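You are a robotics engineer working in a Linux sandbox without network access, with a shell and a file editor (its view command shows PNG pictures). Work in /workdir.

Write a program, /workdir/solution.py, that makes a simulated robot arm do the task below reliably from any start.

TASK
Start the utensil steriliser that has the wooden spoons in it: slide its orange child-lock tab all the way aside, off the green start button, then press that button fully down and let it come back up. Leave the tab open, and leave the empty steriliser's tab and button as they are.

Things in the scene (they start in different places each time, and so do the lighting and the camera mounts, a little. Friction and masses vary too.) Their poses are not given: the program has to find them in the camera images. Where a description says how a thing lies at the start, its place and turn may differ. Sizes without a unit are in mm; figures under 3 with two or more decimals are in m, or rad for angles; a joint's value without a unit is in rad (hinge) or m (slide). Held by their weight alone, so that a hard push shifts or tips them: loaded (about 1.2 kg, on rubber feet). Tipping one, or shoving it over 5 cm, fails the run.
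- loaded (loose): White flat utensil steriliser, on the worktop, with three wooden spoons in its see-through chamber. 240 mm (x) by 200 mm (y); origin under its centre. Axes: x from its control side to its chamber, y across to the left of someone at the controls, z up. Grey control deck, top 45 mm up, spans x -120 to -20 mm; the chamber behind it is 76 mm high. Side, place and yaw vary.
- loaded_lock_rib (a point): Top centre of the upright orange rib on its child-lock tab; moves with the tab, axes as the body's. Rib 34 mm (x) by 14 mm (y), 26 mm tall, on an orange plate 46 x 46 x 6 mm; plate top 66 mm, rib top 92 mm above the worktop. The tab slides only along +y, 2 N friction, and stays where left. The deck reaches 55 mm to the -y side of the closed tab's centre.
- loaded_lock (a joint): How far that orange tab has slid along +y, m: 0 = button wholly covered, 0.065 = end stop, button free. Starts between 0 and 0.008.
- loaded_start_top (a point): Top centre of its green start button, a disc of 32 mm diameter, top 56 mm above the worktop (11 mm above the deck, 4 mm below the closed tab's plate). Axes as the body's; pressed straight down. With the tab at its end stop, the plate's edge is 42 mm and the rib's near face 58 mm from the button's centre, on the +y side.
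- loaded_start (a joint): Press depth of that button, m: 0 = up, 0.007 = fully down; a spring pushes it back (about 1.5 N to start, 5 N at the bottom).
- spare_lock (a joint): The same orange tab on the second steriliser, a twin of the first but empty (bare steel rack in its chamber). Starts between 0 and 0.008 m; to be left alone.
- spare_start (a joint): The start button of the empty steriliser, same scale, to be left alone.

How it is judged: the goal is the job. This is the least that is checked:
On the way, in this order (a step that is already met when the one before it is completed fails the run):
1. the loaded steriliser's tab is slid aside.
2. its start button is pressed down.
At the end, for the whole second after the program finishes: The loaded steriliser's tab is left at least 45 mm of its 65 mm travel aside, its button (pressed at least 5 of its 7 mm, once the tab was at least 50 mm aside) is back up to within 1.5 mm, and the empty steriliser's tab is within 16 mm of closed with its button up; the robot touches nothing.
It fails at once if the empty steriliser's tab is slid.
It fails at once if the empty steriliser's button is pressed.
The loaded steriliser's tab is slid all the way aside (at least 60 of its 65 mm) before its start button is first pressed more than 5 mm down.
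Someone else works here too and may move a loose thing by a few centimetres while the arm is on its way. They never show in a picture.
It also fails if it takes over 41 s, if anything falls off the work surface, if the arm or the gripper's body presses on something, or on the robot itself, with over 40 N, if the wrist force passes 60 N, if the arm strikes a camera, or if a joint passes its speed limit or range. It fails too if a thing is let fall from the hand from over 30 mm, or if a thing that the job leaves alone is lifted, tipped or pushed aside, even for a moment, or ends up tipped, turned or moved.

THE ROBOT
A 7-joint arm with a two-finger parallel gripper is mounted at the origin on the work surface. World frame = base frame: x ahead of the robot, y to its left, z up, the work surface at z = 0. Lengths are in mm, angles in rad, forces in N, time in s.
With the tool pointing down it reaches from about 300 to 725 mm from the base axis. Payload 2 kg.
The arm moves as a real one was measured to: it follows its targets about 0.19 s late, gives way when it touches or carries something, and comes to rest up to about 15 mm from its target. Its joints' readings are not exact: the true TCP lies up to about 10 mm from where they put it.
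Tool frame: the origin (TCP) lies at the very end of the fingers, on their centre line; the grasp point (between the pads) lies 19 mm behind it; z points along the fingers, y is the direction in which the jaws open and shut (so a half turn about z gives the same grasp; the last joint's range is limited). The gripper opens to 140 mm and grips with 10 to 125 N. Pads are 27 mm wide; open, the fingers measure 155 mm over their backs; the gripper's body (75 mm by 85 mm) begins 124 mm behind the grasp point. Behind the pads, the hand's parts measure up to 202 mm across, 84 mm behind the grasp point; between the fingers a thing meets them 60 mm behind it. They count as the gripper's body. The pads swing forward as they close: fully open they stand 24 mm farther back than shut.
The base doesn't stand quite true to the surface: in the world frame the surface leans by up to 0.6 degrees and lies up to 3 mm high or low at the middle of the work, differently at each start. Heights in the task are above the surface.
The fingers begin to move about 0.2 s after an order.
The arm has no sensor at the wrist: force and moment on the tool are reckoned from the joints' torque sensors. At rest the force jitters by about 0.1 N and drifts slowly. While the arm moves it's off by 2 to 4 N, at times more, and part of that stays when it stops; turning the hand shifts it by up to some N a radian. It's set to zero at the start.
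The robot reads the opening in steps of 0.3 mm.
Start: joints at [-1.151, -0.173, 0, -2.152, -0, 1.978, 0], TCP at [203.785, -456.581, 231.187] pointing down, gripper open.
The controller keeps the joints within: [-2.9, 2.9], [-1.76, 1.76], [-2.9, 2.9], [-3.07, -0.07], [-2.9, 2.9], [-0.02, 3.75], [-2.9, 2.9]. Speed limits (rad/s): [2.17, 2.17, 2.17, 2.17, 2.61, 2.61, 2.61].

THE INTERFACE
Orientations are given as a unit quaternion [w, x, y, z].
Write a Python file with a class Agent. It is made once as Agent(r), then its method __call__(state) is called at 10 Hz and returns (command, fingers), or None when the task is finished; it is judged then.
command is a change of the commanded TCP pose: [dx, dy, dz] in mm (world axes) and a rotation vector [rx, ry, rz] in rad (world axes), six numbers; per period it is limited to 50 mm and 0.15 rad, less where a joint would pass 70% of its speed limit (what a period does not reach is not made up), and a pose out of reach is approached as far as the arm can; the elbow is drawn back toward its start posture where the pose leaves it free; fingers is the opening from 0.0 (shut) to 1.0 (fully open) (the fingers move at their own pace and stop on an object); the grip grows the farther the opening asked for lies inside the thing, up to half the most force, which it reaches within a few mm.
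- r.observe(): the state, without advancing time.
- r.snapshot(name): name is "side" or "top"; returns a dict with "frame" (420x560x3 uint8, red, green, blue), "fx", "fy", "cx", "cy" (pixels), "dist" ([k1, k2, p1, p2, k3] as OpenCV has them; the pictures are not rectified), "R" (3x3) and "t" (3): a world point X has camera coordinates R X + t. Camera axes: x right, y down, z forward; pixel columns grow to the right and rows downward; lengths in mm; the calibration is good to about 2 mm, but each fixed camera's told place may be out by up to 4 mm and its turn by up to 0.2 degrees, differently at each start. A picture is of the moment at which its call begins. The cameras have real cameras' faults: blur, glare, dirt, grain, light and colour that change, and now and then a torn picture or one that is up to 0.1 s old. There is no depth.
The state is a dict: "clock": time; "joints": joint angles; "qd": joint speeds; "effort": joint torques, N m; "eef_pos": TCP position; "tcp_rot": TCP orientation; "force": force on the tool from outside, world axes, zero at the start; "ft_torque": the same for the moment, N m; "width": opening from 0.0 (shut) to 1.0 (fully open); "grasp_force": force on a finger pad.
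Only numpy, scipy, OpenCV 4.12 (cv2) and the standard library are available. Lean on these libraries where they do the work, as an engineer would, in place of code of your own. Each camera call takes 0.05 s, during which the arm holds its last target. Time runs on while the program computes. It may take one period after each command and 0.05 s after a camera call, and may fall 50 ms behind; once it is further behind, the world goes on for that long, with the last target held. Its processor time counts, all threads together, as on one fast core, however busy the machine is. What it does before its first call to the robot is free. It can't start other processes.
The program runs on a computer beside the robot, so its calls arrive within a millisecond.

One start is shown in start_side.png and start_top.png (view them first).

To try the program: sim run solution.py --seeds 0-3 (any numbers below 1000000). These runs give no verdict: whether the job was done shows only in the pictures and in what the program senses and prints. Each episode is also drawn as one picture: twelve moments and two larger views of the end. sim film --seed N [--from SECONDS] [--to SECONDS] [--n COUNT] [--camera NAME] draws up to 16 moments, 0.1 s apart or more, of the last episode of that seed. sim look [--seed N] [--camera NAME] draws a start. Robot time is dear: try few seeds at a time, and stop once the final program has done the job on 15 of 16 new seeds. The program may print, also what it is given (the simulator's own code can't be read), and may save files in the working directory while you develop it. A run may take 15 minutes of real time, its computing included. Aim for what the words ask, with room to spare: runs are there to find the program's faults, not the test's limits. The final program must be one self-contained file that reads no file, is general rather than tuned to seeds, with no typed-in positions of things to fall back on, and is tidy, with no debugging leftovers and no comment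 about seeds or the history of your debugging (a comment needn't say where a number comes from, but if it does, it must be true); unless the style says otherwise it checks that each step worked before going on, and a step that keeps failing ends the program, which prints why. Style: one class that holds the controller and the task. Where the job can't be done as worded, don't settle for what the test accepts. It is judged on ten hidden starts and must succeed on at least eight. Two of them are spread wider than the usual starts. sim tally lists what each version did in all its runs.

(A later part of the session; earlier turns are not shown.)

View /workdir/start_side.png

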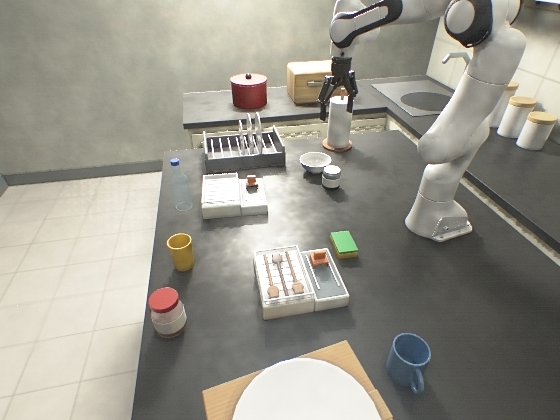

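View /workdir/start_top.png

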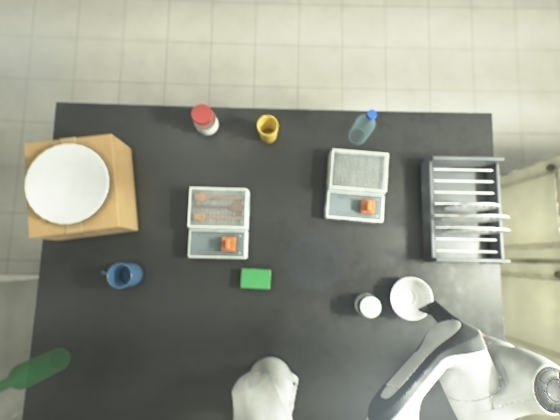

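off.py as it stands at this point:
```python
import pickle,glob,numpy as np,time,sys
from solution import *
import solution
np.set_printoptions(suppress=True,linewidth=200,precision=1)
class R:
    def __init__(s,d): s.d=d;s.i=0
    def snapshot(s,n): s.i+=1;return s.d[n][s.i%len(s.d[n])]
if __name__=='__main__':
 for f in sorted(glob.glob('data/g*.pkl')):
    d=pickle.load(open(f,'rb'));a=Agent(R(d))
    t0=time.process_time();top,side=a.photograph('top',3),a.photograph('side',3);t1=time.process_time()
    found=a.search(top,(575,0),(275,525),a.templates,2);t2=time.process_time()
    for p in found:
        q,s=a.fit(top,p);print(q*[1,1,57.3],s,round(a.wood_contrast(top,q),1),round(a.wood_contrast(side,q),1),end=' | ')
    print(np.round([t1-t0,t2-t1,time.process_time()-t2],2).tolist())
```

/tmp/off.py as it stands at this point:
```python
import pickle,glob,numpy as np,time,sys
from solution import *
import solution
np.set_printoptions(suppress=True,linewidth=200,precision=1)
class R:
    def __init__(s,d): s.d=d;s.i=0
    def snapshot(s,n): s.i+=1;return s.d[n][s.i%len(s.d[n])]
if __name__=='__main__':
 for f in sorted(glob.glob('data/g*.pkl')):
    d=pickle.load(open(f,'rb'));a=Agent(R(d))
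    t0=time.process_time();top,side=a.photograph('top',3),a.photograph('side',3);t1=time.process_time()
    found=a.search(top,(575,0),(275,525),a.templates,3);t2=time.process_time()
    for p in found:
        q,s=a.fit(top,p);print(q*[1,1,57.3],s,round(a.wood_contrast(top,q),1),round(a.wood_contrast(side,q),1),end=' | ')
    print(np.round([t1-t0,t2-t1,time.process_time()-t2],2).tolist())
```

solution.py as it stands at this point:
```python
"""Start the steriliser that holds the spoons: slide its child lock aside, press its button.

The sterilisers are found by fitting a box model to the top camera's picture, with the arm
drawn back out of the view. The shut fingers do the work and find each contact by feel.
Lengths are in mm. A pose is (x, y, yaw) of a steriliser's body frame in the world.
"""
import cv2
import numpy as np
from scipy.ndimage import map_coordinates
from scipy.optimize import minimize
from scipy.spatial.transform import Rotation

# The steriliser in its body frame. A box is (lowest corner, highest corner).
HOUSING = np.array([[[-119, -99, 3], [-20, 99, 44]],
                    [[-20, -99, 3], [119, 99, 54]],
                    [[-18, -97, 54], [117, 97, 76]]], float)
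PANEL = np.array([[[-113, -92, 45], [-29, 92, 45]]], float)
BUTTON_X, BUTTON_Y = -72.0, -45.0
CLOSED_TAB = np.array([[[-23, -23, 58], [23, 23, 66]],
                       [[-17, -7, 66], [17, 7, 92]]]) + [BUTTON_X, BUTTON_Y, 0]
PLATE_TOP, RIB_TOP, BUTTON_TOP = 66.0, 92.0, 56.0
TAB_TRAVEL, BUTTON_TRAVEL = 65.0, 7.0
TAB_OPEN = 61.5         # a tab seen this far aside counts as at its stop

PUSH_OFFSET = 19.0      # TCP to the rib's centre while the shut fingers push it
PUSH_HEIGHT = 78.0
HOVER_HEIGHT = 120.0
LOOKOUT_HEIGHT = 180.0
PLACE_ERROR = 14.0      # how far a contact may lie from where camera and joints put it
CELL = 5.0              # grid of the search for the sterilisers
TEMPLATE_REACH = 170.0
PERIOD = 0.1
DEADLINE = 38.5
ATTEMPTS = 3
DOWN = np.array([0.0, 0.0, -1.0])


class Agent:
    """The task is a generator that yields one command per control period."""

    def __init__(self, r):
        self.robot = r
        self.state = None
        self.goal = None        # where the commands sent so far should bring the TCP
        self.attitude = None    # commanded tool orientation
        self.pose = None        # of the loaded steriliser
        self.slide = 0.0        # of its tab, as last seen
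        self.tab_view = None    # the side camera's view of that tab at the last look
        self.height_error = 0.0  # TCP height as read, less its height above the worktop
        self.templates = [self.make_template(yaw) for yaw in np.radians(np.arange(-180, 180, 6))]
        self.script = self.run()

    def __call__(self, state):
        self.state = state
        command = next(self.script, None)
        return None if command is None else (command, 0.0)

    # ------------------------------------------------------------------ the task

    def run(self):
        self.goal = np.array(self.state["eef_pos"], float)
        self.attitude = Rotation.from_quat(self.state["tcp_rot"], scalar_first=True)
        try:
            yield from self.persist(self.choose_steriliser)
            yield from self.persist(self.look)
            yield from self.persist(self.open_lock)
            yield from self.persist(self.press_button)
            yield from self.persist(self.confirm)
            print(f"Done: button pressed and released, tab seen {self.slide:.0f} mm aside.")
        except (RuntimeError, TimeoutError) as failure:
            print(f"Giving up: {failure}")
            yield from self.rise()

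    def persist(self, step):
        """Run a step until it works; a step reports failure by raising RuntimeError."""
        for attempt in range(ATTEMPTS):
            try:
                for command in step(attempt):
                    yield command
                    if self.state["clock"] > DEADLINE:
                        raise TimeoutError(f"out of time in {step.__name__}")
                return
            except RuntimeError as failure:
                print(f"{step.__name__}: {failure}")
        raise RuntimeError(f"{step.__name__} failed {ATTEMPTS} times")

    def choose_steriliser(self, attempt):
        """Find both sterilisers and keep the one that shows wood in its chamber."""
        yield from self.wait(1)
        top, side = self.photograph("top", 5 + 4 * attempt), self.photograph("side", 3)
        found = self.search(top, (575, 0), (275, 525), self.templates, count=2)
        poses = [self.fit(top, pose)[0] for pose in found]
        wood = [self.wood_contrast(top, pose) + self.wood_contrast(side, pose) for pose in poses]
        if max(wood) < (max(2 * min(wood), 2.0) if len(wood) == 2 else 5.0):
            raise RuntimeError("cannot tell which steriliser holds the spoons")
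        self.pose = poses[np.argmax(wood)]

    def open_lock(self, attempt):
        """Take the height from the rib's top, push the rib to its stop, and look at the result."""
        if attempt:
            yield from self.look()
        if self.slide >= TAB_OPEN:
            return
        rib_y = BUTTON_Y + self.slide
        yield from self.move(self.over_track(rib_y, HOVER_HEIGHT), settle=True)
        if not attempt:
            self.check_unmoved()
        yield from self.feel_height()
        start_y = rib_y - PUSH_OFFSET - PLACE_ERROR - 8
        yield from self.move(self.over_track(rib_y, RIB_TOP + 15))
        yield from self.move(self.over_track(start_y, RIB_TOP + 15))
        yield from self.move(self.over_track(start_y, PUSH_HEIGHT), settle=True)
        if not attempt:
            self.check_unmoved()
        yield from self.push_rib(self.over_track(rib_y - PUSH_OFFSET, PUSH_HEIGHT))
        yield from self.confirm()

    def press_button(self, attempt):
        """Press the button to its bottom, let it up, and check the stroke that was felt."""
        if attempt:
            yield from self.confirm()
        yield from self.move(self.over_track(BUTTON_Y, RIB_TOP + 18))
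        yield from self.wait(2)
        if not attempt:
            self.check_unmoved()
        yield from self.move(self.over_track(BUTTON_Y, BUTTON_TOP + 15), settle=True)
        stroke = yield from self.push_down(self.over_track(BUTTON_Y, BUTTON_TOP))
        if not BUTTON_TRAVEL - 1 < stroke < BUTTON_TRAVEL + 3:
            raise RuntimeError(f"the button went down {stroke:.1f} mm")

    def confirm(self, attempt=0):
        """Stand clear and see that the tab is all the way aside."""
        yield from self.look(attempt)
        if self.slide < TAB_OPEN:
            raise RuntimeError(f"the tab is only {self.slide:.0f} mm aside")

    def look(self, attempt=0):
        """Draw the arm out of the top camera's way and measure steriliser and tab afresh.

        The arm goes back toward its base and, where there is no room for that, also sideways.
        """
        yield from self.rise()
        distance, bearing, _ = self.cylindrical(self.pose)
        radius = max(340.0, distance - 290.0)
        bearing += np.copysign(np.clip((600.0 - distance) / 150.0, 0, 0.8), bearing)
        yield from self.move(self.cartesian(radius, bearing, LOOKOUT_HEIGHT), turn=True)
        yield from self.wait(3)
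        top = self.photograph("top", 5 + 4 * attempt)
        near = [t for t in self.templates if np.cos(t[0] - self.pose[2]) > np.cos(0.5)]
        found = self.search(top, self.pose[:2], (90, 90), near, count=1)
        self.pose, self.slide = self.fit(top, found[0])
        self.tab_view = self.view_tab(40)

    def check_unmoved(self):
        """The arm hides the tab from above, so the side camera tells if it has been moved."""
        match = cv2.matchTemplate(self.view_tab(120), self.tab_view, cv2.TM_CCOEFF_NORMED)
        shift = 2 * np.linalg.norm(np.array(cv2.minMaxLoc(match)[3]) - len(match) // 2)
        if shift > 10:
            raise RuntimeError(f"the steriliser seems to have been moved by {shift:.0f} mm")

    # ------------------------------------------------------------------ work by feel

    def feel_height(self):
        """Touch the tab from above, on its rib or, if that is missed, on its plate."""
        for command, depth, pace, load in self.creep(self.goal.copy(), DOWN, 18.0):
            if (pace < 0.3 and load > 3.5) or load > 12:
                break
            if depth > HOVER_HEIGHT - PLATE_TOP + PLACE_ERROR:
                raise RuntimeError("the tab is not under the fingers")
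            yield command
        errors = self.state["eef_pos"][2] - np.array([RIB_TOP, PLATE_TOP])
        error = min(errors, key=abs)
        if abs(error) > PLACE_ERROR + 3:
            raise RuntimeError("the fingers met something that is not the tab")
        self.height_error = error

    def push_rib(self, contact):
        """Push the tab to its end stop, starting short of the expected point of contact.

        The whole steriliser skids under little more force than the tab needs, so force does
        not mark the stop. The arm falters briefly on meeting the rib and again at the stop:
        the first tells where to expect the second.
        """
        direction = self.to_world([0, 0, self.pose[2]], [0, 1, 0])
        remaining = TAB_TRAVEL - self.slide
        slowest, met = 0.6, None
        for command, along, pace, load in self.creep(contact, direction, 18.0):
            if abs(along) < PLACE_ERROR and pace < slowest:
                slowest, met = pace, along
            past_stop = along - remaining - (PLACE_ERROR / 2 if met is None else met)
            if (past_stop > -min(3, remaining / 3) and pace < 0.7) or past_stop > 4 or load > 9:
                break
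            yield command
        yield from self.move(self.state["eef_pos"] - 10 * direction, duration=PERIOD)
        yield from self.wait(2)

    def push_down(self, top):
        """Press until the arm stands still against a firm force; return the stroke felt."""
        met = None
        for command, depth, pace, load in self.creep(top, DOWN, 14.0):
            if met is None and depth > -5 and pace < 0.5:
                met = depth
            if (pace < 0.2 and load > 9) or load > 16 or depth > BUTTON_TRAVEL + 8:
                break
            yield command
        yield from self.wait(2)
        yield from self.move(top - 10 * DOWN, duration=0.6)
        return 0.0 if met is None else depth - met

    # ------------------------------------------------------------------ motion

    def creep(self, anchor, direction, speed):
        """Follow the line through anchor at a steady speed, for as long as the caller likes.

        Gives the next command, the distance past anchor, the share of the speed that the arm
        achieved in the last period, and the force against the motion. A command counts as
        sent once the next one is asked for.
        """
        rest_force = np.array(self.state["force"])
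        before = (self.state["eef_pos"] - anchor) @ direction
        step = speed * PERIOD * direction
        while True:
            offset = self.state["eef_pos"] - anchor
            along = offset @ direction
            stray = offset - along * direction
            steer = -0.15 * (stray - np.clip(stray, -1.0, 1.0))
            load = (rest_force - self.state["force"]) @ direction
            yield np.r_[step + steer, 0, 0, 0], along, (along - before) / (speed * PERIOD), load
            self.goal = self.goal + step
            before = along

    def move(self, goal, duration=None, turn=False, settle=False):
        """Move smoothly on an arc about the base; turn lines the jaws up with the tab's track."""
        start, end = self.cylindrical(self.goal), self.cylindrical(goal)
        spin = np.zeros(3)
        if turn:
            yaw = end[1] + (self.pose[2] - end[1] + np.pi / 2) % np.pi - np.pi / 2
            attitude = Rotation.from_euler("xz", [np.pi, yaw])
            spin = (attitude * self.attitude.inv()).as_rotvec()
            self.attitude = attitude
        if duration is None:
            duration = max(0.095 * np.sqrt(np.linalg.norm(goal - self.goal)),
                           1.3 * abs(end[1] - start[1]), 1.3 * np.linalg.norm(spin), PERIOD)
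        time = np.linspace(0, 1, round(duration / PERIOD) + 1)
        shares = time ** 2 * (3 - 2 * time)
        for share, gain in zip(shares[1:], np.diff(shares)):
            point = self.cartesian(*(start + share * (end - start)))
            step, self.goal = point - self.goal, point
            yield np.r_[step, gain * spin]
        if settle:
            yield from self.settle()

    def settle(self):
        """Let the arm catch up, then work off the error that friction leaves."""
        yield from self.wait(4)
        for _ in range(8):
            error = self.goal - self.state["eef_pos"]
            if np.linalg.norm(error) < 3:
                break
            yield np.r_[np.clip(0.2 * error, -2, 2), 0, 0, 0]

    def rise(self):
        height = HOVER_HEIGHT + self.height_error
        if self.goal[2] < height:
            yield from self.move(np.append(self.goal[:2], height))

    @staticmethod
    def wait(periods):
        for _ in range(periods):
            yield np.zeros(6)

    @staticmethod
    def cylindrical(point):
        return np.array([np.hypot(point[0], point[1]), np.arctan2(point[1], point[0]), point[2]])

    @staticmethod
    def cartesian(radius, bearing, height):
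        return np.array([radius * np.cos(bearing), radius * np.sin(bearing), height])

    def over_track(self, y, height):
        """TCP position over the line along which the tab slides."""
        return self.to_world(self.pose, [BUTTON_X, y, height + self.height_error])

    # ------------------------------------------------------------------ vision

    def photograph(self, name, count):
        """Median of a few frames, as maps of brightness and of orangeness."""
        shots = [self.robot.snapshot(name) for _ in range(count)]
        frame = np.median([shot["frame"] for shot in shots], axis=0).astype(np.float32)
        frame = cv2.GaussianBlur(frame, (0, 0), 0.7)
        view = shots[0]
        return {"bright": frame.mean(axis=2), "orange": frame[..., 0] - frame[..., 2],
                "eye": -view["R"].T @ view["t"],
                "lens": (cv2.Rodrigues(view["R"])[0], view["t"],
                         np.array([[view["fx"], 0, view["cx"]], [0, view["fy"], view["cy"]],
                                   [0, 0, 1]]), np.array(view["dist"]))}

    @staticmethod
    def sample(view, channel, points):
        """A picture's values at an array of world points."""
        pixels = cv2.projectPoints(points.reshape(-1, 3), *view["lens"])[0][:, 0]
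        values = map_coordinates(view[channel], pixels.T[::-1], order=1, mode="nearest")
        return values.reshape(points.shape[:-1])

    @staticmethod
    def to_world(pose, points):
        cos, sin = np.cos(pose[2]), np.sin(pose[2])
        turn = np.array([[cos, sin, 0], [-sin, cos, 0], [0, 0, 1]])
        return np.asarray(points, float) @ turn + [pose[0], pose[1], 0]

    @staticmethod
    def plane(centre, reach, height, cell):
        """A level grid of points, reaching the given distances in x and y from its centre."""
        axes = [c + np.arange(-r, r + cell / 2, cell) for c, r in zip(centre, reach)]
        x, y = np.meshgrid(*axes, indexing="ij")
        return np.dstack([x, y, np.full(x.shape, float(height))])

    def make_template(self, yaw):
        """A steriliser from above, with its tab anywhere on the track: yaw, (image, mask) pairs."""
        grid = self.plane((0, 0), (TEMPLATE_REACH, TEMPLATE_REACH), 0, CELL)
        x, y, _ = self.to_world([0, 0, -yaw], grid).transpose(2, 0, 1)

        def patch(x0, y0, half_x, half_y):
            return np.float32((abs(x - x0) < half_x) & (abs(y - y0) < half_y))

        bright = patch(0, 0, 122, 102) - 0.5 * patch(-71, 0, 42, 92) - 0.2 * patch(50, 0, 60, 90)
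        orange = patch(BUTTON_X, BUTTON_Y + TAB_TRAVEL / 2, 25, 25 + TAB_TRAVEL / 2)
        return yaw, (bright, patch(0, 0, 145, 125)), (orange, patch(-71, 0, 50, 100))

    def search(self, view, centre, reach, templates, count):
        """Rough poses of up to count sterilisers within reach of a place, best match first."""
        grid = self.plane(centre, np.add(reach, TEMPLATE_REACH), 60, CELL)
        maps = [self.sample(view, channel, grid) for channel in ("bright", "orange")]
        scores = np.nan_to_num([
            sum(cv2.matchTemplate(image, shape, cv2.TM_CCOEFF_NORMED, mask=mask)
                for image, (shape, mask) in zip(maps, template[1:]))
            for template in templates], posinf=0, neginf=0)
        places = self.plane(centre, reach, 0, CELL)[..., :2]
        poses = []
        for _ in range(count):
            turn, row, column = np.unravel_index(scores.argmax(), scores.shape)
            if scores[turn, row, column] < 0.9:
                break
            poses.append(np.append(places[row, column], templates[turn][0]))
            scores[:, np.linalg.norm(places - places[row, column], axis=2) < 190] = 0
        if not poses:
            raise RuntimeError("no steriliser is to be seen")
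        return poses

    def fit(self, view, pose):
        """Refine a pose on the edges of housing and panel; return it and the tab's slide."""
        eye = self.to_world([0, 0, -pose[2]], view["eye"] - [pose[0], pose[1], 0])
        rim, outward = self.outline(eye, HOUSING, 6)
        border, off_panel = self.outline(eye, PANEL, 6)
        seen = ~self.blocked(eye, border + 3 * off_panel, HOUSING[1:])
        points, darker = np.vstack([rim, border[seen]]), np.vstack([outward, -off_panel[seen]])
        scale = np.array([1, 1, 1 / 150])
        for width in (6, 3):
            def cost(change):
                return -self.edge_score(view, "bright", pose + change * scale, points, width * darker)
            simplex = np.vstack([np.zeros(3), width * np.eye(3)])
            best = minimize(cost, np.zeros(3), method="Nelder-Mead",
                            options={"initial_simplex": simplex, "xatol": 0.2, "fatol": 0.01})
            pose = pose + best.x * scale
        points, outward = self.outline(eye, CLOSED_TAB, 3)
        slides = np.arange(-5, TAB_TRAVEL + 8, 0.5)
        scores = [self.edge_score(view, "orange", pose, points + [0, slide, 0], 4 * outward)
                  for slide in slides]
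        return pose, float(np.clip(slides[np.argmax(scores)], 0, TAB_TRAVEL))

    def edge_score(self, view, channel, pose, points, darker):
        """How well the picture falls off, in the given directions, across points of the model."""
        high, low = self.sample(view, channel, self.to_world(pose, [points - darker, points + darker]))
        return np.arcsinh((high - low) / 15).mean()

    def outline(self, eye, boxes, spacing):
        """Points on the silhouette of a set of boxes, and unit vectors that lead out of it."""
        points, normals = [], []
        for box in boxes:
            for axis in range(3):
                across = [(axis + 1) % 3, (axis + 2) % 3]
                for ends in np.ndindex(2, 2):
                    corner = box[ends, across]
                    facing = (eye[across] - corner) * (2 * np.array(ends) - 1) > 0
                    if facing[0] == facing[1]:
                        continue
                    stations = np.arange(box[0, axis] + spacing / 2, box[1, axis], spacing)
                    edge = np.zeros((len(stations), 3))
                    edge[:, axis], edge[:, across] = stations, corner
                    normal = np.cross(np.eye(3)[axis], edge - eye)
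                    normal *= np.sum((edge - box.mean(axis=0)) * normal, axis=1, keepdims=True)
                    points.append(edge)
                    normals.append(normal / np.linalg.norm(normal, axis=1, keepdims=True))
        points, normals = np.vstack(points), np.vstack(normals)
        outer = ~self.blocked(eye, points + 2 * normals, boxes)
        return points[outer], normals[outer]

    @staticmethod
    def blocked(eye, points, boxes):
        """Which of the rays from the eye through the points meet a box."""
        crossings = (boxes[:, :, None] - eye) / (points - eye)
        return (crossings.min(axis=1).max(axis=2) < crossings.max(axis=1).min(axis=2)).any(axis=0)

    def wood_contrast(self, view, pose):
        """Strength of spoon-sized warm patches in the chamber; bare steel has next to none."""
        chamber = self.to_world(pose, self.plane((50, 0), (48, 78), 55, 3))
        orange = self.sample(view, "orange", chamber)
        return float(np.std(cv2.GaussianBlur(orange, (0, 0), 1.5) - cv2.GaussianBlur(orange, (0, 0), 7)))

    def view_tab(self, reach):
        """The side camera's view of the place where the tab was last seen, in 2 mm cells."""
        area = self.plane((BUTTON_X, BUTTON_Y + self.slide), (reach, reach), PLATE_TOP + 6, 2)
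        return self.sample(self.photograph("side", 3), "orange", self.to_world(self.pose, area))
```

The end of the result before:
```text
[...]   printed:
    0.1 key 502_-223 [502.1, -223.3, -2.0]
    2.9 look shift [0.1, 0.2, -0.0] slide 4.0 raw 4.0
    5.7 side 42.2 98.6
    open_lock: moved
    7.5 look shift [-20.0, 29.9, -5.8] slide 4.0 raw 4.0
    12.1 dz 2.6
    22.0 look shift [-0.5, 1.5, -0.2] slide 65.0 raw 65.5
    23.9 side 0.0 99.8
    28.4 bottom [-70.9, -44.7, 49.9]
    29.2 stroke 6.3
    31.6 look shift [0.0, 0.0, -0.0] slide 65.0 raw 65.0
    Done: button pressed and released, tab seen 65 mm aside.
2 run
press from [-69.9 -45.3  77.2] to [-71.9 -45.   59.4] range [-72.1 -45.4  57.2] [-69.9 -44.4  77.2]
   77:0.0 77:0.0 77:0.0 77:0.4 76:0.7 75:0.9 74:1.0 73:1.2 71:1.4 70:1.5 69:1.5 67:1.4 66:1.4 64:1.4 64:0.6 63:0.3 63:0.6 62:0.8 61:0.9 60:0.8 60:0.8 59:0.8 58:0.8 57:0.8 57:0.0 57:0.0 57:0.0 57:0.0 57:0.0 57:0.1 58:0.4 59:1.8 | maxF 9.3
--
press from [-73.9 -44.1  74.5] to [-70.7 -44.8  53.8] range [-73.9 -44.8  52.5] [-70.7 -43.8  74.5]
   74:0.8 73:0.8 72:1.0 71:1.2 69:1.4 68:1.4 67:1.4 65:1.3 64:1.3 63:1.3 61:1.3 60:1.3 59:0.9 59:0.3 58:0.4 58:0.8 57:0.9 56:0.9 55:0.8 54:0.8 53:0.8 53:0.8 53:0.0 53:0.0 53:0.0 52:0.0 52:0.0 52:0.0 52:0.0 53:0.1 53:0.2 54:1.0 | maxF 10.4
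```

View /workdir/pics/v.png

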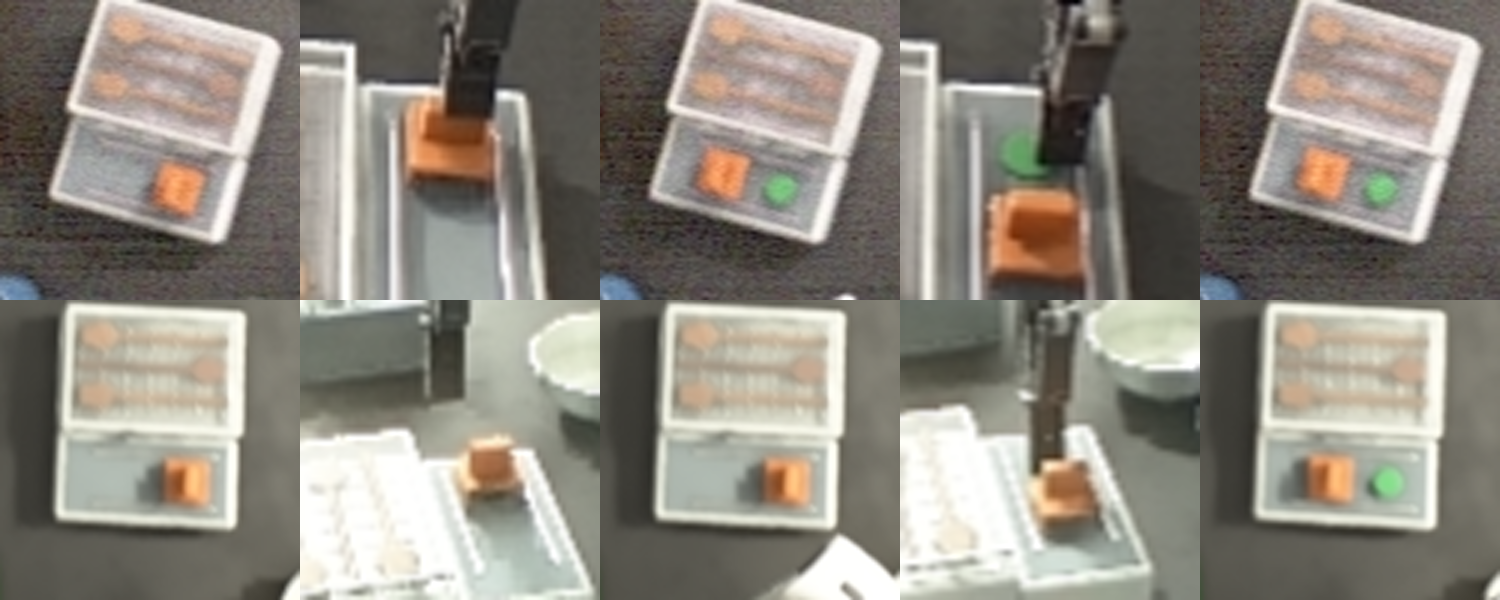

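```bash
cd /workdir; python3 - <<'E'
s=open('solution.py').read()
def rep(a,b):
    global s
    assert s.count(a)==1,a
    s=s.replace(a,b)
rep("""        found = self.search(top, (575, 0), (275, 525), self.templates, count=2)
        poses = [self.fit(top, pose)[0] for pose in found]
""","""        poses = self.search(top, *WORK_AREA, self.templates, candidates=4)[:2]
""")
rep("""        found = self.search(top, self.pose[:2], (90, 90), near, count=1)
        self.pose, self.slide = self.fit(top, found[0])
""","""        self.pose = self.search(top, self.pose[:2], (90, 90), near, candidates=1)[0]
        self.slide = self.measure_slide(top, self.pose)
""")
rep("CELL = 5.0 ","WORK_AREA = (575, 0), (275, 525)    # centre and half sizes of the region searched\nCELL = 5.0 ")
rep("templates, count):","templates, candidates):")
rep('''"""Rough poses of up to count sterilisers within reach of a place, best match first."""''','''"""Poses of the sterilisers near a place: template matches that the edge fit bears out."""''')
rep("for _ in range(count):\n            turn","for _ in range(candidates):\n            turn")
rep("""            if scores[turn, row, column] < 0.9:
                break
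            poses.append(np.append(places[row, column], templates[turn][0]))
""","""            pose, quality = self.fit(view, np.append(places[row, column], templates[turn][0]))
            if quality > 0.55:
                poses.append(pose)
""")
rep('''return it and the tab's slide."""
        eye = self.to_world([0, 0, -pose[2]], view["eye"] - [pose[0], pose[1], 0])
''','''return it and its edge score."""
        eye = self.to_body(pose, view["eye"])
''')
rep("""        points, outward = self.outline(eye, CLOSED_TAB, 3)
""",'''        return pose, -best.fun

    def measure_slide(self, view, pose):
        """The slide at which the tab's outline best fits the orange in the picture."""
        points, outward = self.outline(self.to_body(pose, view["eye"]), CLOSED_TAB, 3)
''')
rep("return pose, float(np.clip(","return float(np.clip(")
rep("""    @staticmethod
    def plane(""","""    def to_body(self, pose, points):
        return self.to_world([0, 0, -pose[2]], points - np.array([pose[0], pose[1], 0]))

    @staticmethod
    def plane(""")
rep("self.to_world([0, 0, -yaw], grid)","self.to_body([0, 0, yaw], grid)")
rep("""        met = None
        for command, depth, pace, load in self.creep(top, DOWN, 14.0):""","""        speed, met = 14.0, None
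        for command, depth, pace, load in self.creep(top, DOWN, speed):""")
rep("met = depth\n","met = depth - pace * speed * PERIOD\n")
rep("""            yield from self.rise()

    def persist""","""            yield from self.rise()
            yield from self.wait(3)

    def persist""")
rep("""            print(f"Done: button pressed and released, tab seen {self.slide:.0f} mm aside.")""",
"""            print(f"Done: tab seen {self.slide:.1f} mm aside, button pressed "
                  f"{self.stroke:.1f} mm and released.")""")
rep("        stroke = yield from self.push_down","        self.stroke = yield from self.push_down")
rep("< stroke <","< self.stroke <")
rep("down {stroke:.1f}","down {self.stroke:.1f}")
rep("        self.tab_view = None ","        self.stroke = 0.0       # of its button, as last felt\n        self.tab_view = None ")
rep("""        orange = self.sample(view, "orange", chamber)
        return float(np.std(cv2.GaussianBlur(orange, (0, 0), 1.5) - cv2.GaussianBlur(orange, (0, 0), 7)))""","""        orange = self.sample(view, "orange", chamber)
        fine, broad = (cv2.GaussianBlur(orange, (0, 0), sigma) for sigma in (1.5, 7))
        return float(np.std(fine - broad))""")
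open('solution.py','w').write(s)
E
cat > /tmp/off3.py <<'E'
import sys;sys.path.insert(0,'/workdir')
import glob,pickle,numpy as np
from solution import *
from off import R
for f in sorted(glob.glob('data/g*.pkl')):
    a=Agent(R(pickle.load(open(f,'rb'))));list(a.choose_steriliser(0));print(np.round(a.pose,2),a.measure_slide(a.photograph('top',3),a.pose))
E
cd /workdir; rm /tmp/solution.py /tmp/off.py; python3 /tmp/off3.py && sim run solution.py --seeds 100-107
```

```text
[ 640.5 -183.3    0.3] 1.0
[679.7 213.   -0. ] 5.0
[648.5 144.8  -0.5] 7.0
[ 665.4 -191.     0.2] 0.0
[587.2 259.9   0. ] 4.5
[550.7 273.5  -0.2] 1.0
[ 502.  -223.2   -0. ] 4.0
[ 491.9 -268.4   -0. ] 10.5
[587.4 324.8   0.1] 3.5
[ 603.9 -130.3    0.5] 5.5
[647.1 161.1  -0.2] 7.0
[550.7 305.5  -0. ] 7.5
seed 100: ran (31.77 s, 0.72 s of it while the program computed)
  peaks (forces smoothed over 0.04 s; joint_speed as a share of its limit): {'wrist_N': 10.94, 'joint_speed': 0.38}
  printed:
    Done: tab seen 65.0 mm aside, button pressed 7.1 mm and released.
seed 101: ran (29.59 s, 0.64 s of it while the program computed)
  peaks (forces smoothed over 0.04 s; joint_speed as a share of its limit): {'wrist_N': 10.67, 'joint_speed': 0.38}
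  printed:
    Done: tab seen 65.0 mm aside, button pressed 6.7 mm and released.
seed 102: ran (30.0 s, 0.65 s of it while the program computed)
  peaks (forces smoothed over 0.04 s; joint_speed as a share of its limit): {'wrist_N': 7.91, 'joint_speed': 0.39}
  printed:
    Done: tab seen 65.0 mm aside, button pressed 7.0 mm and released.
seed 103: ran (31.95 s, 0.6 s of it while the program computed)
  peaks (forces smoothed over 0.04 s; joint_speed as a share of its limit): {'wrist_N': 9.71, 'joint_speed': 0.38}
  printed:
    Done: tab seen 65.0 mm aside, button pressed 6.8 mm and released.
seed 104: ran (29.45 s, 0.6 s of it while the program computed)
  peaks (forces smoothed over 0.04 s; joint_speed as a share of its limit): {'wrist_N': 9.32, 'joint_speed': 0.38}
  printed:
    Done: tab seen 64.5 mm aside, button pressed 7.2 mm and released.
seed 105: ran (29.97 s, 0.62 s of it while the program computed)
  peaks (forces smoothed over 0.04 s; joint_speed as a share of its limit): {'wrist_N': 10.72, 'joint_speed': 0.37}
  printed:
    Done: tab seen 65.0 mm aside, button pressed 6.8 mm and released.
seed 106: ran (30.57 s, 0.62 s of it while the program computed)
  peaks (forces smoothed over 0.04 s; joint_speed as a share of its limit): {'wrist_N': 10.04, 'joint_speed': 0.36}
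  printed:
    Done: tab seen 65.0 mm aside, button pressed 7.0 mm and released.
seed 107: ran (30.58 s, 0.63 s of it while the program computed)
  peaks (forces smoothed over 0.04 s; joint_speed as a share of its limit): {'wrist_N': 12.26, 'joint_speed': 0.37}
  printed:
    Done: tab seen 64.5 mm aside, button pressed 8.0 mm and released.
seed 100 drawn, picture: /workdir/pics/film_34_100.png
seed 101 drawn, picture: /workdir/pics/film_34_101.png
seed 102 drawn, picture: /workdir/pics/film_34_102.png
seed 103 drawn, picture: /workdir/pics/film_34_103.png
seed 104 drawn, picture: /workdir/pics/film_34_104.png
seed 105 drawn, picture: /workdir/pics/film_34_105.png
seed 106 drawn, picture: /workdir/pics/film_34_106.png
seed 107 drawn, picture: /workdir/pics/film_34_107.png
8 run
```

```bash
cd /workdir; sim run solution.py --seeds 108-115 | grep -v drawn; sim tally; python3 - <<'E'
import cv2,glob,numpy as np
ims=[]
for s in range(100,116):
    im=cv2.imread(glob.glob(f'pics/film_*_{s}.png')[-1])[675:,:600][60:300,120:480]
    im=cv2.resize(im,None,fx=1.35,fy=1.35,interpolation=cv2.INTER_CUBIC);cv2.putText(im,str(s),(5,20),0,.7,(0,255,255),2);ims.append(im)
cv2.imwrite('pics/ends.png',np.vstack([np.hstack(ims[i:i+4]) for i in range(0,16,4)]))
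E
```

View /workdir/pics/ends.png

```bash
cd /workdir; sed -n 1,215p solution.py
```

```text
seed 108: ran (29.66 s, 0.71 s of it while the program computed)
  peaks (forces smoothed over 0.04 s; joint_speed as a share of its limit): {'wrist_N': 12.11, 'joint_speed': 0.35}
  printed:
    Done: tab seen 64.5 mm aside, button pressed 7.4 mm and released.
seed 109: ran (38.79 s, 0.64 s of it while the program computed)
  peaks (forces smoothed over 0.04 s; joint_speed as a share of its limit): {'wrist_N': 8.66, 'joint_speed': 0.27}
  printed:
    open_lock: the steriliser seems to have been moved by 14 mm
    Done: tab seen 65.0 mm aside, button pressed 6.8 mm and released.
seed 110: ran (30.2 s, 0.95 s of it while the program computed)
  peaks (forces smoothed over 0.04 s; joint_speed as a share of its limit): {'wrist_N': 11.24, 'joint_speed': 0.31}
  printed:
    Done: tab seen 65.0 mm aside, button pressed 7.0 mm and released.
seed 111: ran (31.1 s, 0.95 s of it while the program computed)
  peaks (forces smoothed over 0.04 s; joint_speed as a share of its limit): {'wrist_N': 11.54, 'joint_speed': 0.38}
  printed:
    Done: tab seen 65.0 mm aside, button pressed 7.3 mm and released.
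seed 112: ran (29.53 s, 0.48 s of it while the program computed)
  peaks (forces smoothed over 0.04 s; joint_speed as a share of its limit): {'wrist_N': 8.24, 'joint_speed': 0.36}
  printed:
    Done: tab seen 65.0 mm aside, button pressed 7.5 mm and released.
seed 113: ran (31.37 s, 0.62 s of it while the program computed)
  peaks (forces smoothed over 0.04 s; joint_speed as a share of its limit): {'wrist_N': 9.32, 'joint_speed': 0.39}
  printed:
    Done: tab seen 65.0 mm aside, button pressed 6.8 mm and released.
seed 114: ran (29.19 s, 0.64 s of it while the program computed)
  peaks (forces smoothed over 0.04 s; joint_speed as a share of its limit): {'wrist_N': 11.2, 'joint_speed': 0.34}
  printed:
    Done: tab seen 65.0 mm aside, button pressed 7.0 mm and released.
seed 115: ran (30.32 s, 0.97 s of it while the program computed)
  peaks (forces smoothed over 0.04 s; joint_speed as a share of its limit): {'wrist_N': 10.04, 'joint_speed': 0.36}
  printed:
    Done: tab seen 65.0 mm aside, button pressed 6.6 mm and released.
8 run
version 1, grab.py: 12 runs, on seeds 0-11; peak wrist force 0 N, highest fall 0 mm, largest shift of a thing to be left alone 0 mm
version 2, exp1.py: 2 runs, on seeds 2-3; peak wrist force 12 N, highest fall 0 mm, largest shift of a thing to be left alone 0 mm
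version 3, dev.py: 4 runs, on seeds 2-5; peak wrist force 12 N, highest fall 0 mm, largest shift of a thing to be left alone 0 mm
version 4, dev.py: 6 runs, on seeds 6-11; peak wrist force 13 N, highest fall 0 mm, largest shift of a thing to be left alone 0 mm
version 5, stress.py: 2 runs, on seeds 6-7; peak wrist force 11 N, highest fall 0 mm, largest shift of a thing to be left alone 0 mm
version 6, solution.py as it stands: 16 runs, on seeds 100-115; peak wrist force 12 N, highest fall 0 mm, largest shift of a thing to be left alone 0 mm
```

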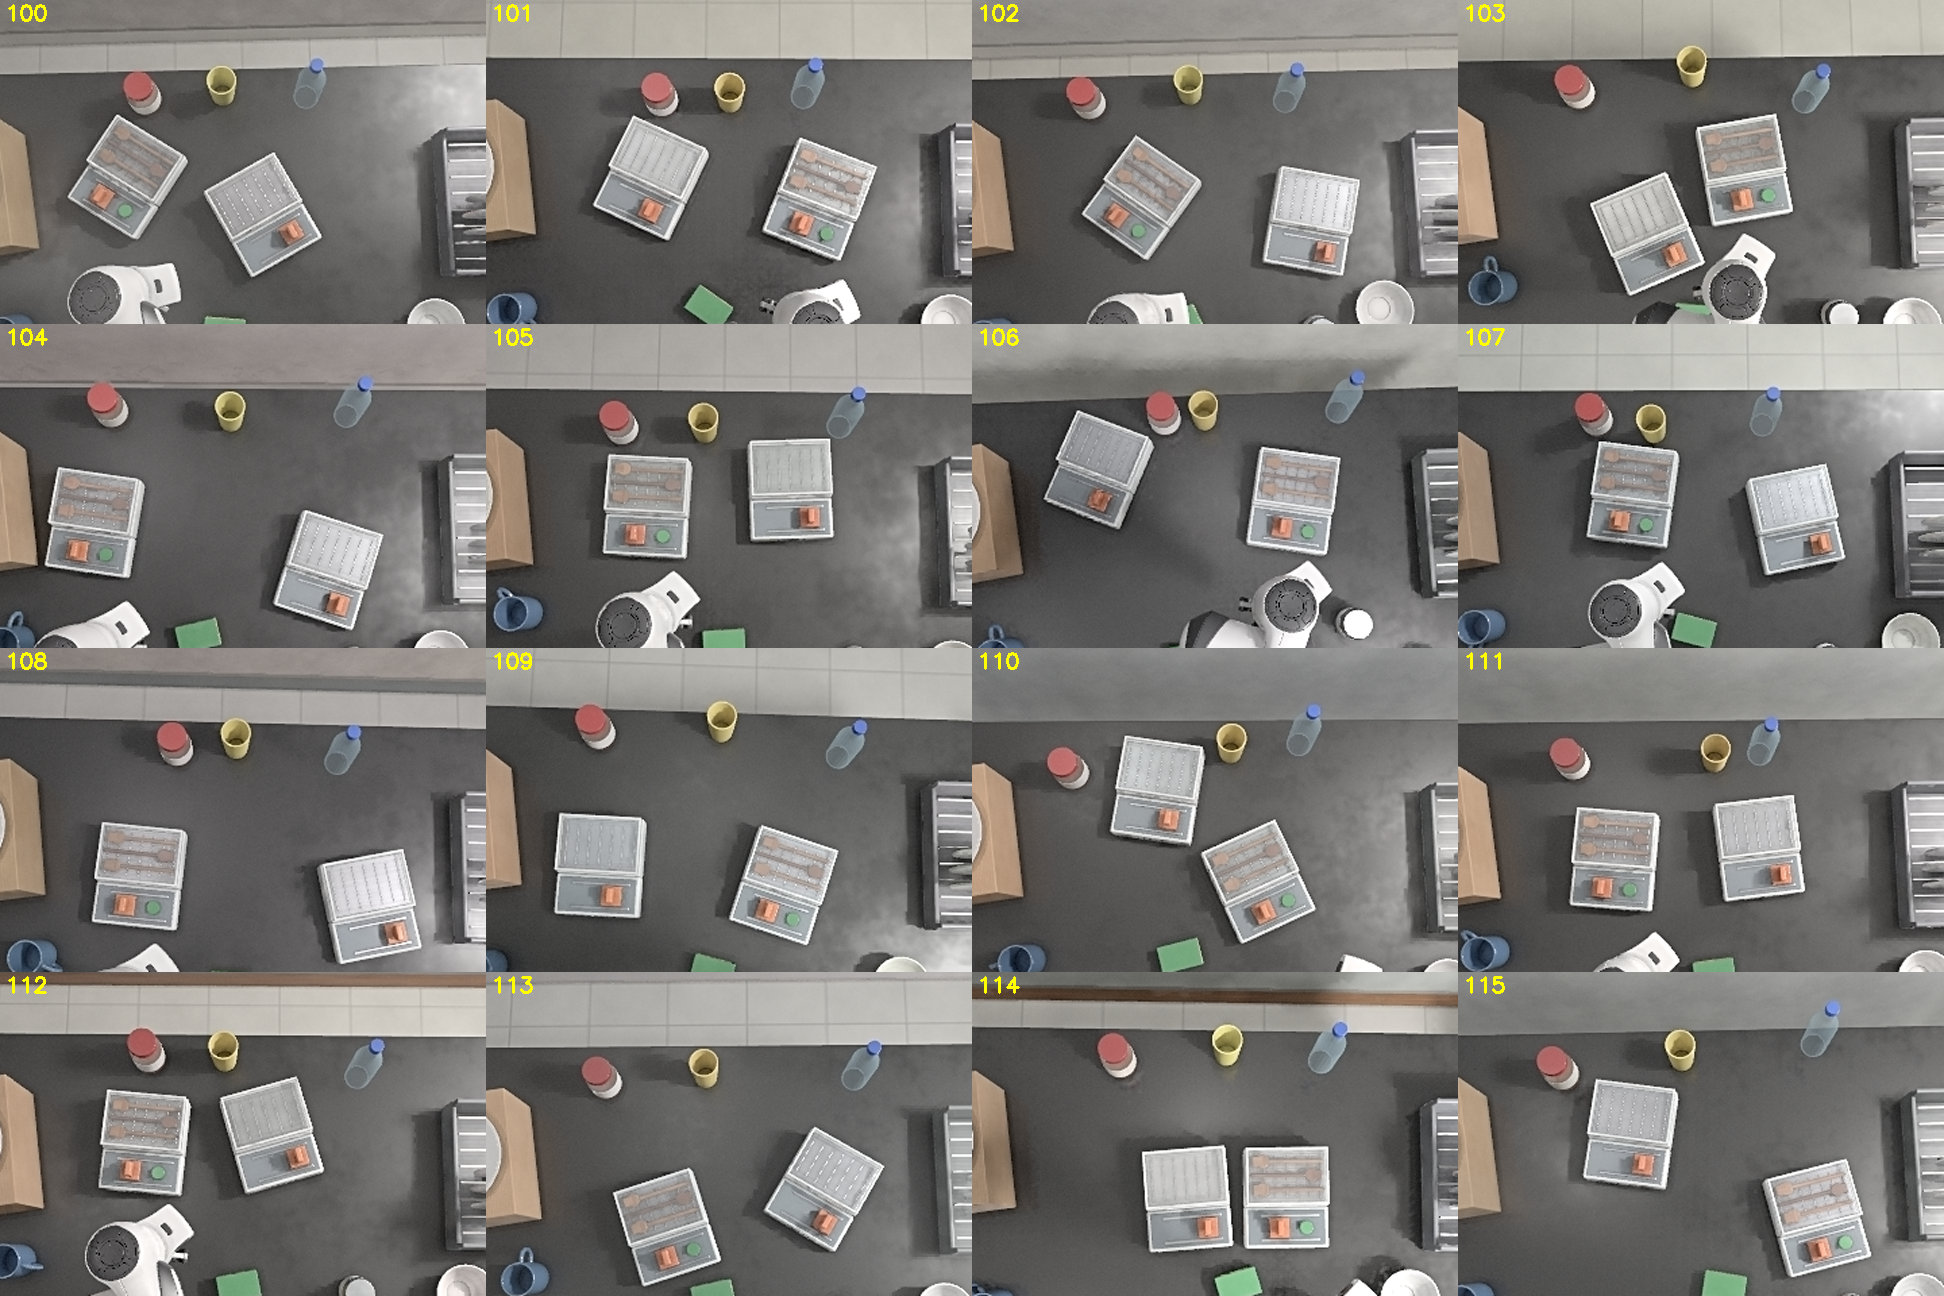

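```text
"""Start the steriliser that holds the spoons: slide its child lock aside, press its button.

The sterilisers are found by fitting a box model to the top camera's picture, with the arm
drawn back out of the view. The shut fingers do the work and find each contact by feel.
Lengths are in mm. A pose is (x, y, yaw) of a steriliser's body frame in the world.
"""
import cv2
import numpy as np
from scipy.ndimage import map_coordinates
from scipy.optimize import minimize
from scipy.spatial.transform import Rotation

# The steriliser in its body frame. A box is (lowest corner, highest corner).
HOUSING = np.array([[[-119, -99, 3], [-20, 99, 44]],
                    [[-20, -99, 3], [119, 99, 54]],
                    [[-18, -97, 54], [117, 97, 76]]], float)
PANEL = np.array([[[-113, -92, 45], [-29, 92, 45]]], float)
BUTTON_X, BUTTON_Y = -72.0, -45.0
CLOSED_TAB = np.array([[[-23, -23, 58], [23, 23, 66]],
                       [[-17, -7, 66], [17, 7, 92]]]) + [BUTTON_X, BUTTON_Y, 0]
PLATE_TOP, RIB_TOP, BUTTON_TOP = 66.0, 92.0, 56.0
TAB_TRAVEL, BUTTON_TRAVEL = 65.0, 7.0
TAB_OPEN = 61.5         # a tab seen this far aside counts as at its stop

PUSH_OFFSET = 19.0      # TCP to the rib's centre while the shut fingers push it
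PUSH_HEIGHT = 78.0
HOVER_HEIGHT = 120.0
LOOKOUT_HEIGHT = 180.0
PLACE_ERROR = 14.0      # how far a contact may lie from where camera and joints put it
WORK_AREA = (575, 0), (275, 525)    # centre and half sizes of the region searched
CELL = 5.0              # grid of the search for the sterilisers
TEMPLATE_REACH = 170.0
PERIOD = 0.1
DEADLINE = 38.5
ATTEMPTS = 3
DOWN = np.array([0.0, 0.0, -1.0])


class Agent:
    """The task is a generator that yields one command per control period."""

    def __init__(self, r):
        self.robot = r
        self.state = None
        self.goal = None        # where the commands sent so far should bring the TCP
        self.attitude = None    # commanded tool orientation
        self.pose = None        # of the loaded steriliser
        self.slide = 0.0        # of its tab, as last seen
        self.stroke = 0.0       # of its button, as last felt
        self.tab_view = None    # the side camera's view of that tab at the last look
        self.height_error = 0.0  # TCP height as read, less its height above the worktop
        self.templates = [self.make_template(yaw) for yaw in np.radians(np.arange(-180, 180, 6))]
        self.script = self.run()

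    def __call__(self, state):
        self.state = state
        command = next(self.script, None)
        return None if command is None else (command, 0.0)

    # ------------------------------------------------------------------ the task

    def run(self):
        self.goal = np.array(self.state["eef_pos"], float)
        self.attitude = Rotation.from_quat(self.state["tcp_rot"], scalar_first=True)
        try:
            yield from self.persist(self.choose_steriliser)
            yield from self.persist(self.look)
            yield from self.persist(self.open_lock)
            yield from self.persist(self.press_button)
            yield from self.persist(self.confirm)
            print(f"Done: tab seen {self.slide:.1f} mm aside, button pressed "
                  f"{self.stroke:.1f} mm and released.")
        except (RuntimeError, TimeoutError) as failure:
            print(f"Giving up: {failure}")
            yield from self.rise()
            yield from self.wait(3)

    def persist(self, step):
        """Run a step until it works; a step reports failure by raising RuntimeError."""
        for attempt in range(ATTEMPTS):
            try:
                for command in step(attempt):
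                    yield command
                    if self.state["clock"] > DEADLINE:
                        raise TimeoutError(f"out of time in {step.__name__}")
                return
            except RuntimeError as failure:
                print(f"{step.__name__}: {failure}")
        raise RuntimeError(f"{step.__name__} failed {ATTEMPTS} times")

    def choose_steriliser(self, attempt):
        """Find both sterilisers and keep the one that shows wood in its chamber."""
        yield from self.wait(1)
        top, side = self.photograph("top", 5 + 4 * attempt), self.photograph("side", 3)
        poses = self.search(top, *WORK_AREA, self.templates, candidates=4)[:2]
        wood = [self.wood_contrast(top, pose) + self.wood_contrast(side, pose) for pose in poses]
        if max(wood) < (max(2 * min(wood), 2.0) if len(wood) == 2 else 5.0):
            raise RuntimeError("cannot tell which steriliser holds the spoons")
        self.pose = poses[np.argmax(wood)]

    def open_lock(self, attempt):
        """Take the height from the rib's top, push the rib to its stop, and look at the result."""
        if attempt:
            yield from self.look()
        if self.slide >= TAB_OPEN:
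            return
        rib_y = BUTTON_Y + self.slide
        yield from self.move(self.over_track(rib_y, HOVER_HEIGHT), settle=True)
        if not attempt:
            self.check_unmoved()
        yield from self.feel_height()
        start_y = rib_y - PUSH_OFFSET - PLACE_ERROR - 8
        yield from self.move(self.over_track(rib_y, RIB_TOP + 15))
        yield from self.move(self.over_track(start_y, RIB_TOP + 15))
        yield from self.move(self.over_track(start_y, PUSH_HEIGHT), settle=True)
        if not attempt:
            self.check_unmoved()
        yield from self.push_rib(self.over_track(rib_y - PUSH_OFFSET, PUSH_HEIGHT))
        yield from self.confirm()

    def press_button(self, attempt):
        """Press the button to its bottom, let it up, and check the stroke that was felt."""
        if attempt:
            yield from self.confirm()
        yield from self.move(self.over_track(BUTTON_Y, RIB_TOP + 18))
        yield from self.wait(2)
        if not attempt:
            self.check_unmoved()
        yield from self.move(self.over_track(BUTTON_Y, BUTTON_TOP + 15), settle=True)
        self.stroke = yield from self.push_down(self.over_track(BUTTON_Y, BUTTON_TOP))
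        if not BUTTON_TRAVEL - 1 < self.stroke < BUTTON_TRAVEL + 3:
            raise RuntimeError(f"the button went down {self.stroke:.1f} mm")

    def confirm(self, attempt=0):
        """Stand clear and see that the tab is all the way aside."""
        yield from self.look(attempt)
        if self.slide < TAB_OPEN:
            raise RuntimeError(f"the tab is only {self.slide:.0f} mm aside")

    def look(self, attempt=0):
        """Draw the arm out of the top camera's way and measure steriliser and tab afresh.

        The arm goes back toward its base and, where there is no room for that, also sideways.
        """
        yield from self.rise()
        distance, bearing, _ = self.cylindrical(self.pose)
        radius = max(340.0, distance - 290.0)
        bearing += np.copysign(np.clip((600.0 - distance) / 150.0, 0, 0.8), bearing)
        yield from self.move(self.cartesian(radius, bearing, LOOKOUT_HEIGHT), turn=True)
        yield from self.wait(3)
        top = self.photograph("top", 5 + 4 * attempt)
        near = [t for t in self.templates if np.cos(t[0] - self.pose[2]) > np.cos(0.5)]
        self.pose = self.search(top, self.pose[:2], (90, 90), near, candidates=1)[0]
        self.slide = self.measure_slide(top, self.pose)
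        self.tab_view = self.view_tab(40)

    def check_unmoved(self):
        """The arm hides the tab from above, so the side camera tells if it has been moved."""
        match = cv2.matchTemplate(self.view_tab(120), self.tab_view, cv2.TM_CCOEFF_NORMED)
        shift = 2 * np.linalg.norm(np.array(cv2.minMaxLoc(match)[3]) - len(match) // 2)
        if shift > 10:
            raise RuntimeError(f"the steriliser seems to have been moved by {shift:.0f} mm")

    # ------------------------------------------------------------------ work by feel

    def feel_height(self):
        """Touch the tab from above, on its rib or, if that is missed, on its plate."""
        for command, depth, pace, load in self.creep(self.goal.copy(), DOWN, 18.0):
            if (pace < 0.3 and load > 3.5) or load > 12:
                break
            if depth > HOVER_HEIGHT - PLATE_TOP + PLACE_ERROR:
                raise RuntimeError("the tab is not under the fingers")
            yield command
        errors = self.state["eef_pos"][2] - np.array([RIB_TOP, PLATE_TOP])
        error = min(errors, key=abs)
        if abs(error) > PLACE_ERROR + 3:
            raise RuntimeError("the fingers met something that is not the tab")
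        self.height_error = error

    def push_rib(self, contact):
        """Push the tab to its end stop, starting short of the expected point of contact.

        The whole steriliser skids under little more force than the tab needs, so force does
        not mark the stop. The arm falters briefly on meeting the rib and again at the stop:
        the first tells where to expect the second.
        """
        direction = self.to_world([0, 0, self.pose[2]], [0, 1, 0])
        remaining = TAB_TRAVEL - self.slide
        slowest, met = 0.6, None
        for command, along, pace, load in self.creep(contact, direction, 18.0):
            if abs(along) < PLACE_ERROR and pace < slowest:
                slowest, met = pace, along
            past_stop = along - remaining - (PLACE_ERROR / 2 if met is None else met)
            if (past_stop > -min(3, remaining / 3) and pace < 0.7) or past_stop > 4 or load > 9:
                break
            yield command
        yield from self.move(self.state["eef_pos"] - 10 * direction, duration=PERIOD)
        yield from self.wait(2)

    def push_down(self, top):
        """Press until the arm stands still against a firm force; return the stroke felt."""
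        speed, met = 14.0, None
        for command, depth, pace, load in self.creep(top, DOWN, speed):
            if met is None and depth > -5 and pace < 0.5:
                met = depth - pace * speed * PERIOD
            if (pace < 0.2 and load > 9) or load > 16 or depth > BUTTON_TRAVEL + 8:
                break
            yield command
        yield from self.wait(2)
        yield from self.move(top - 10 * DOWN, duration=0.6)
        return 0.0 if met is None else depth - met

    # ------------------------------------------------------------------ motion

    def creep(self, anchor, direction, speed):
```

```bash
cd /workdir; sim film --seed 109 --from 3 --to 15 --n 16 --camera side; sim film --seed 109 --from 3 --to 13.5 --n 4 --camera top
```

```text
picture: /workdir/pics/part_0_109.png
picture: /workdir/pics/part_1_109.png
```

View /workdir/pics/part_0_109.png

View /workdir/pics/part_1_109.png

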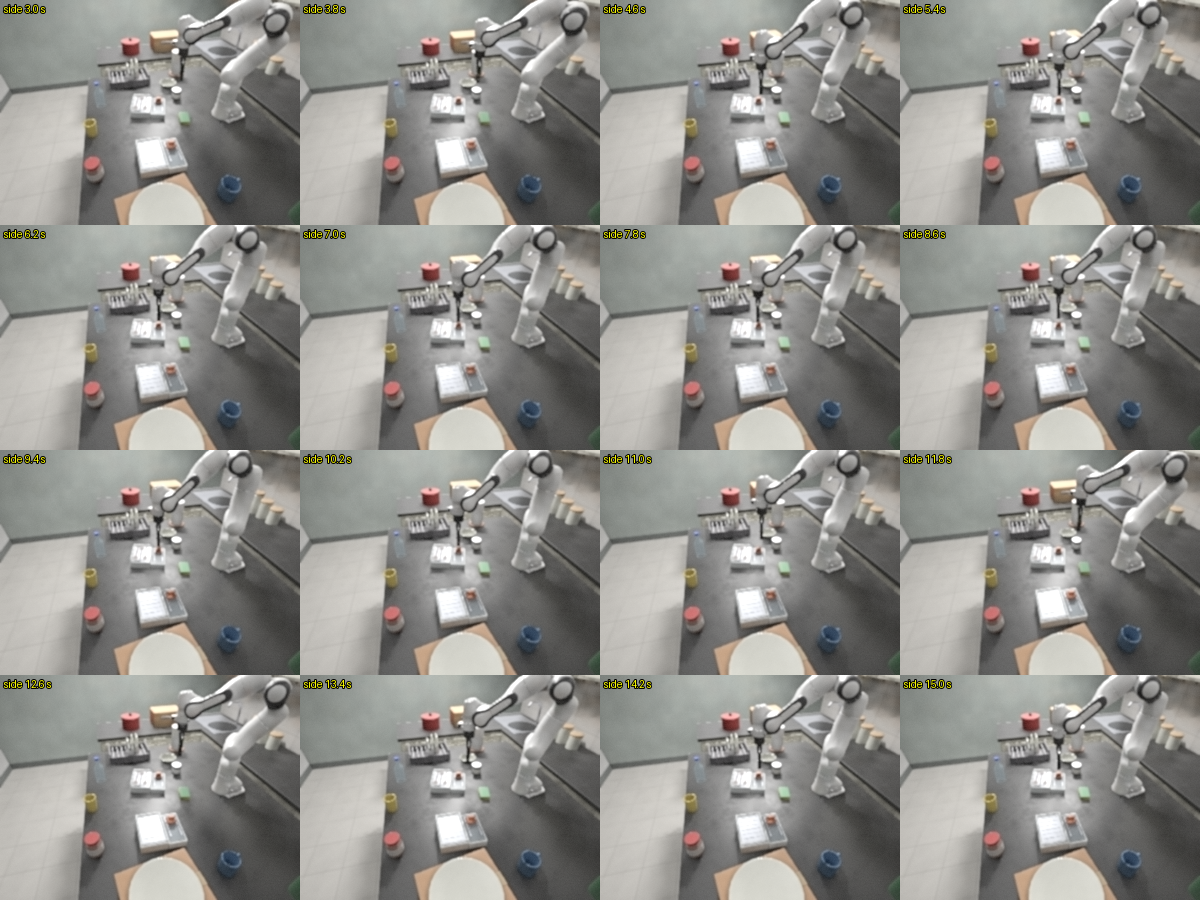

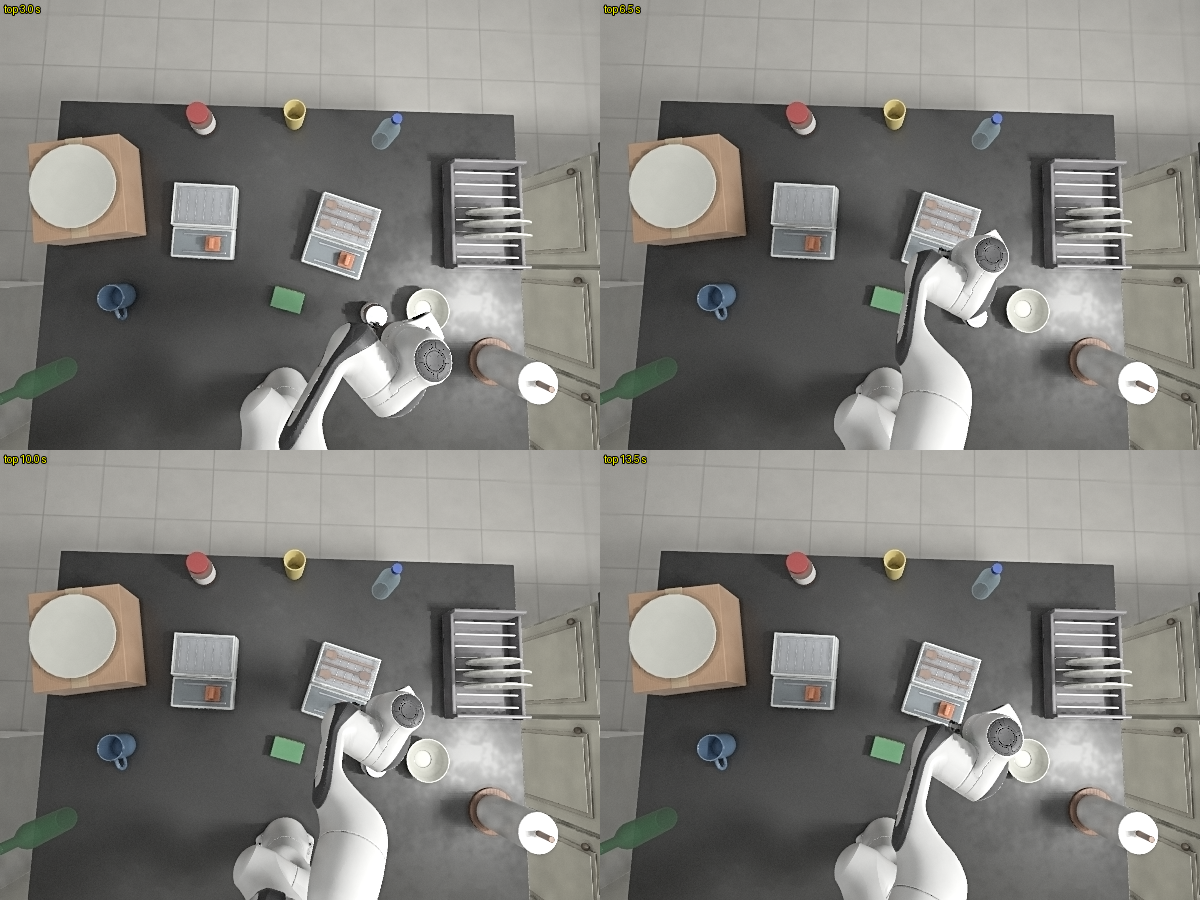

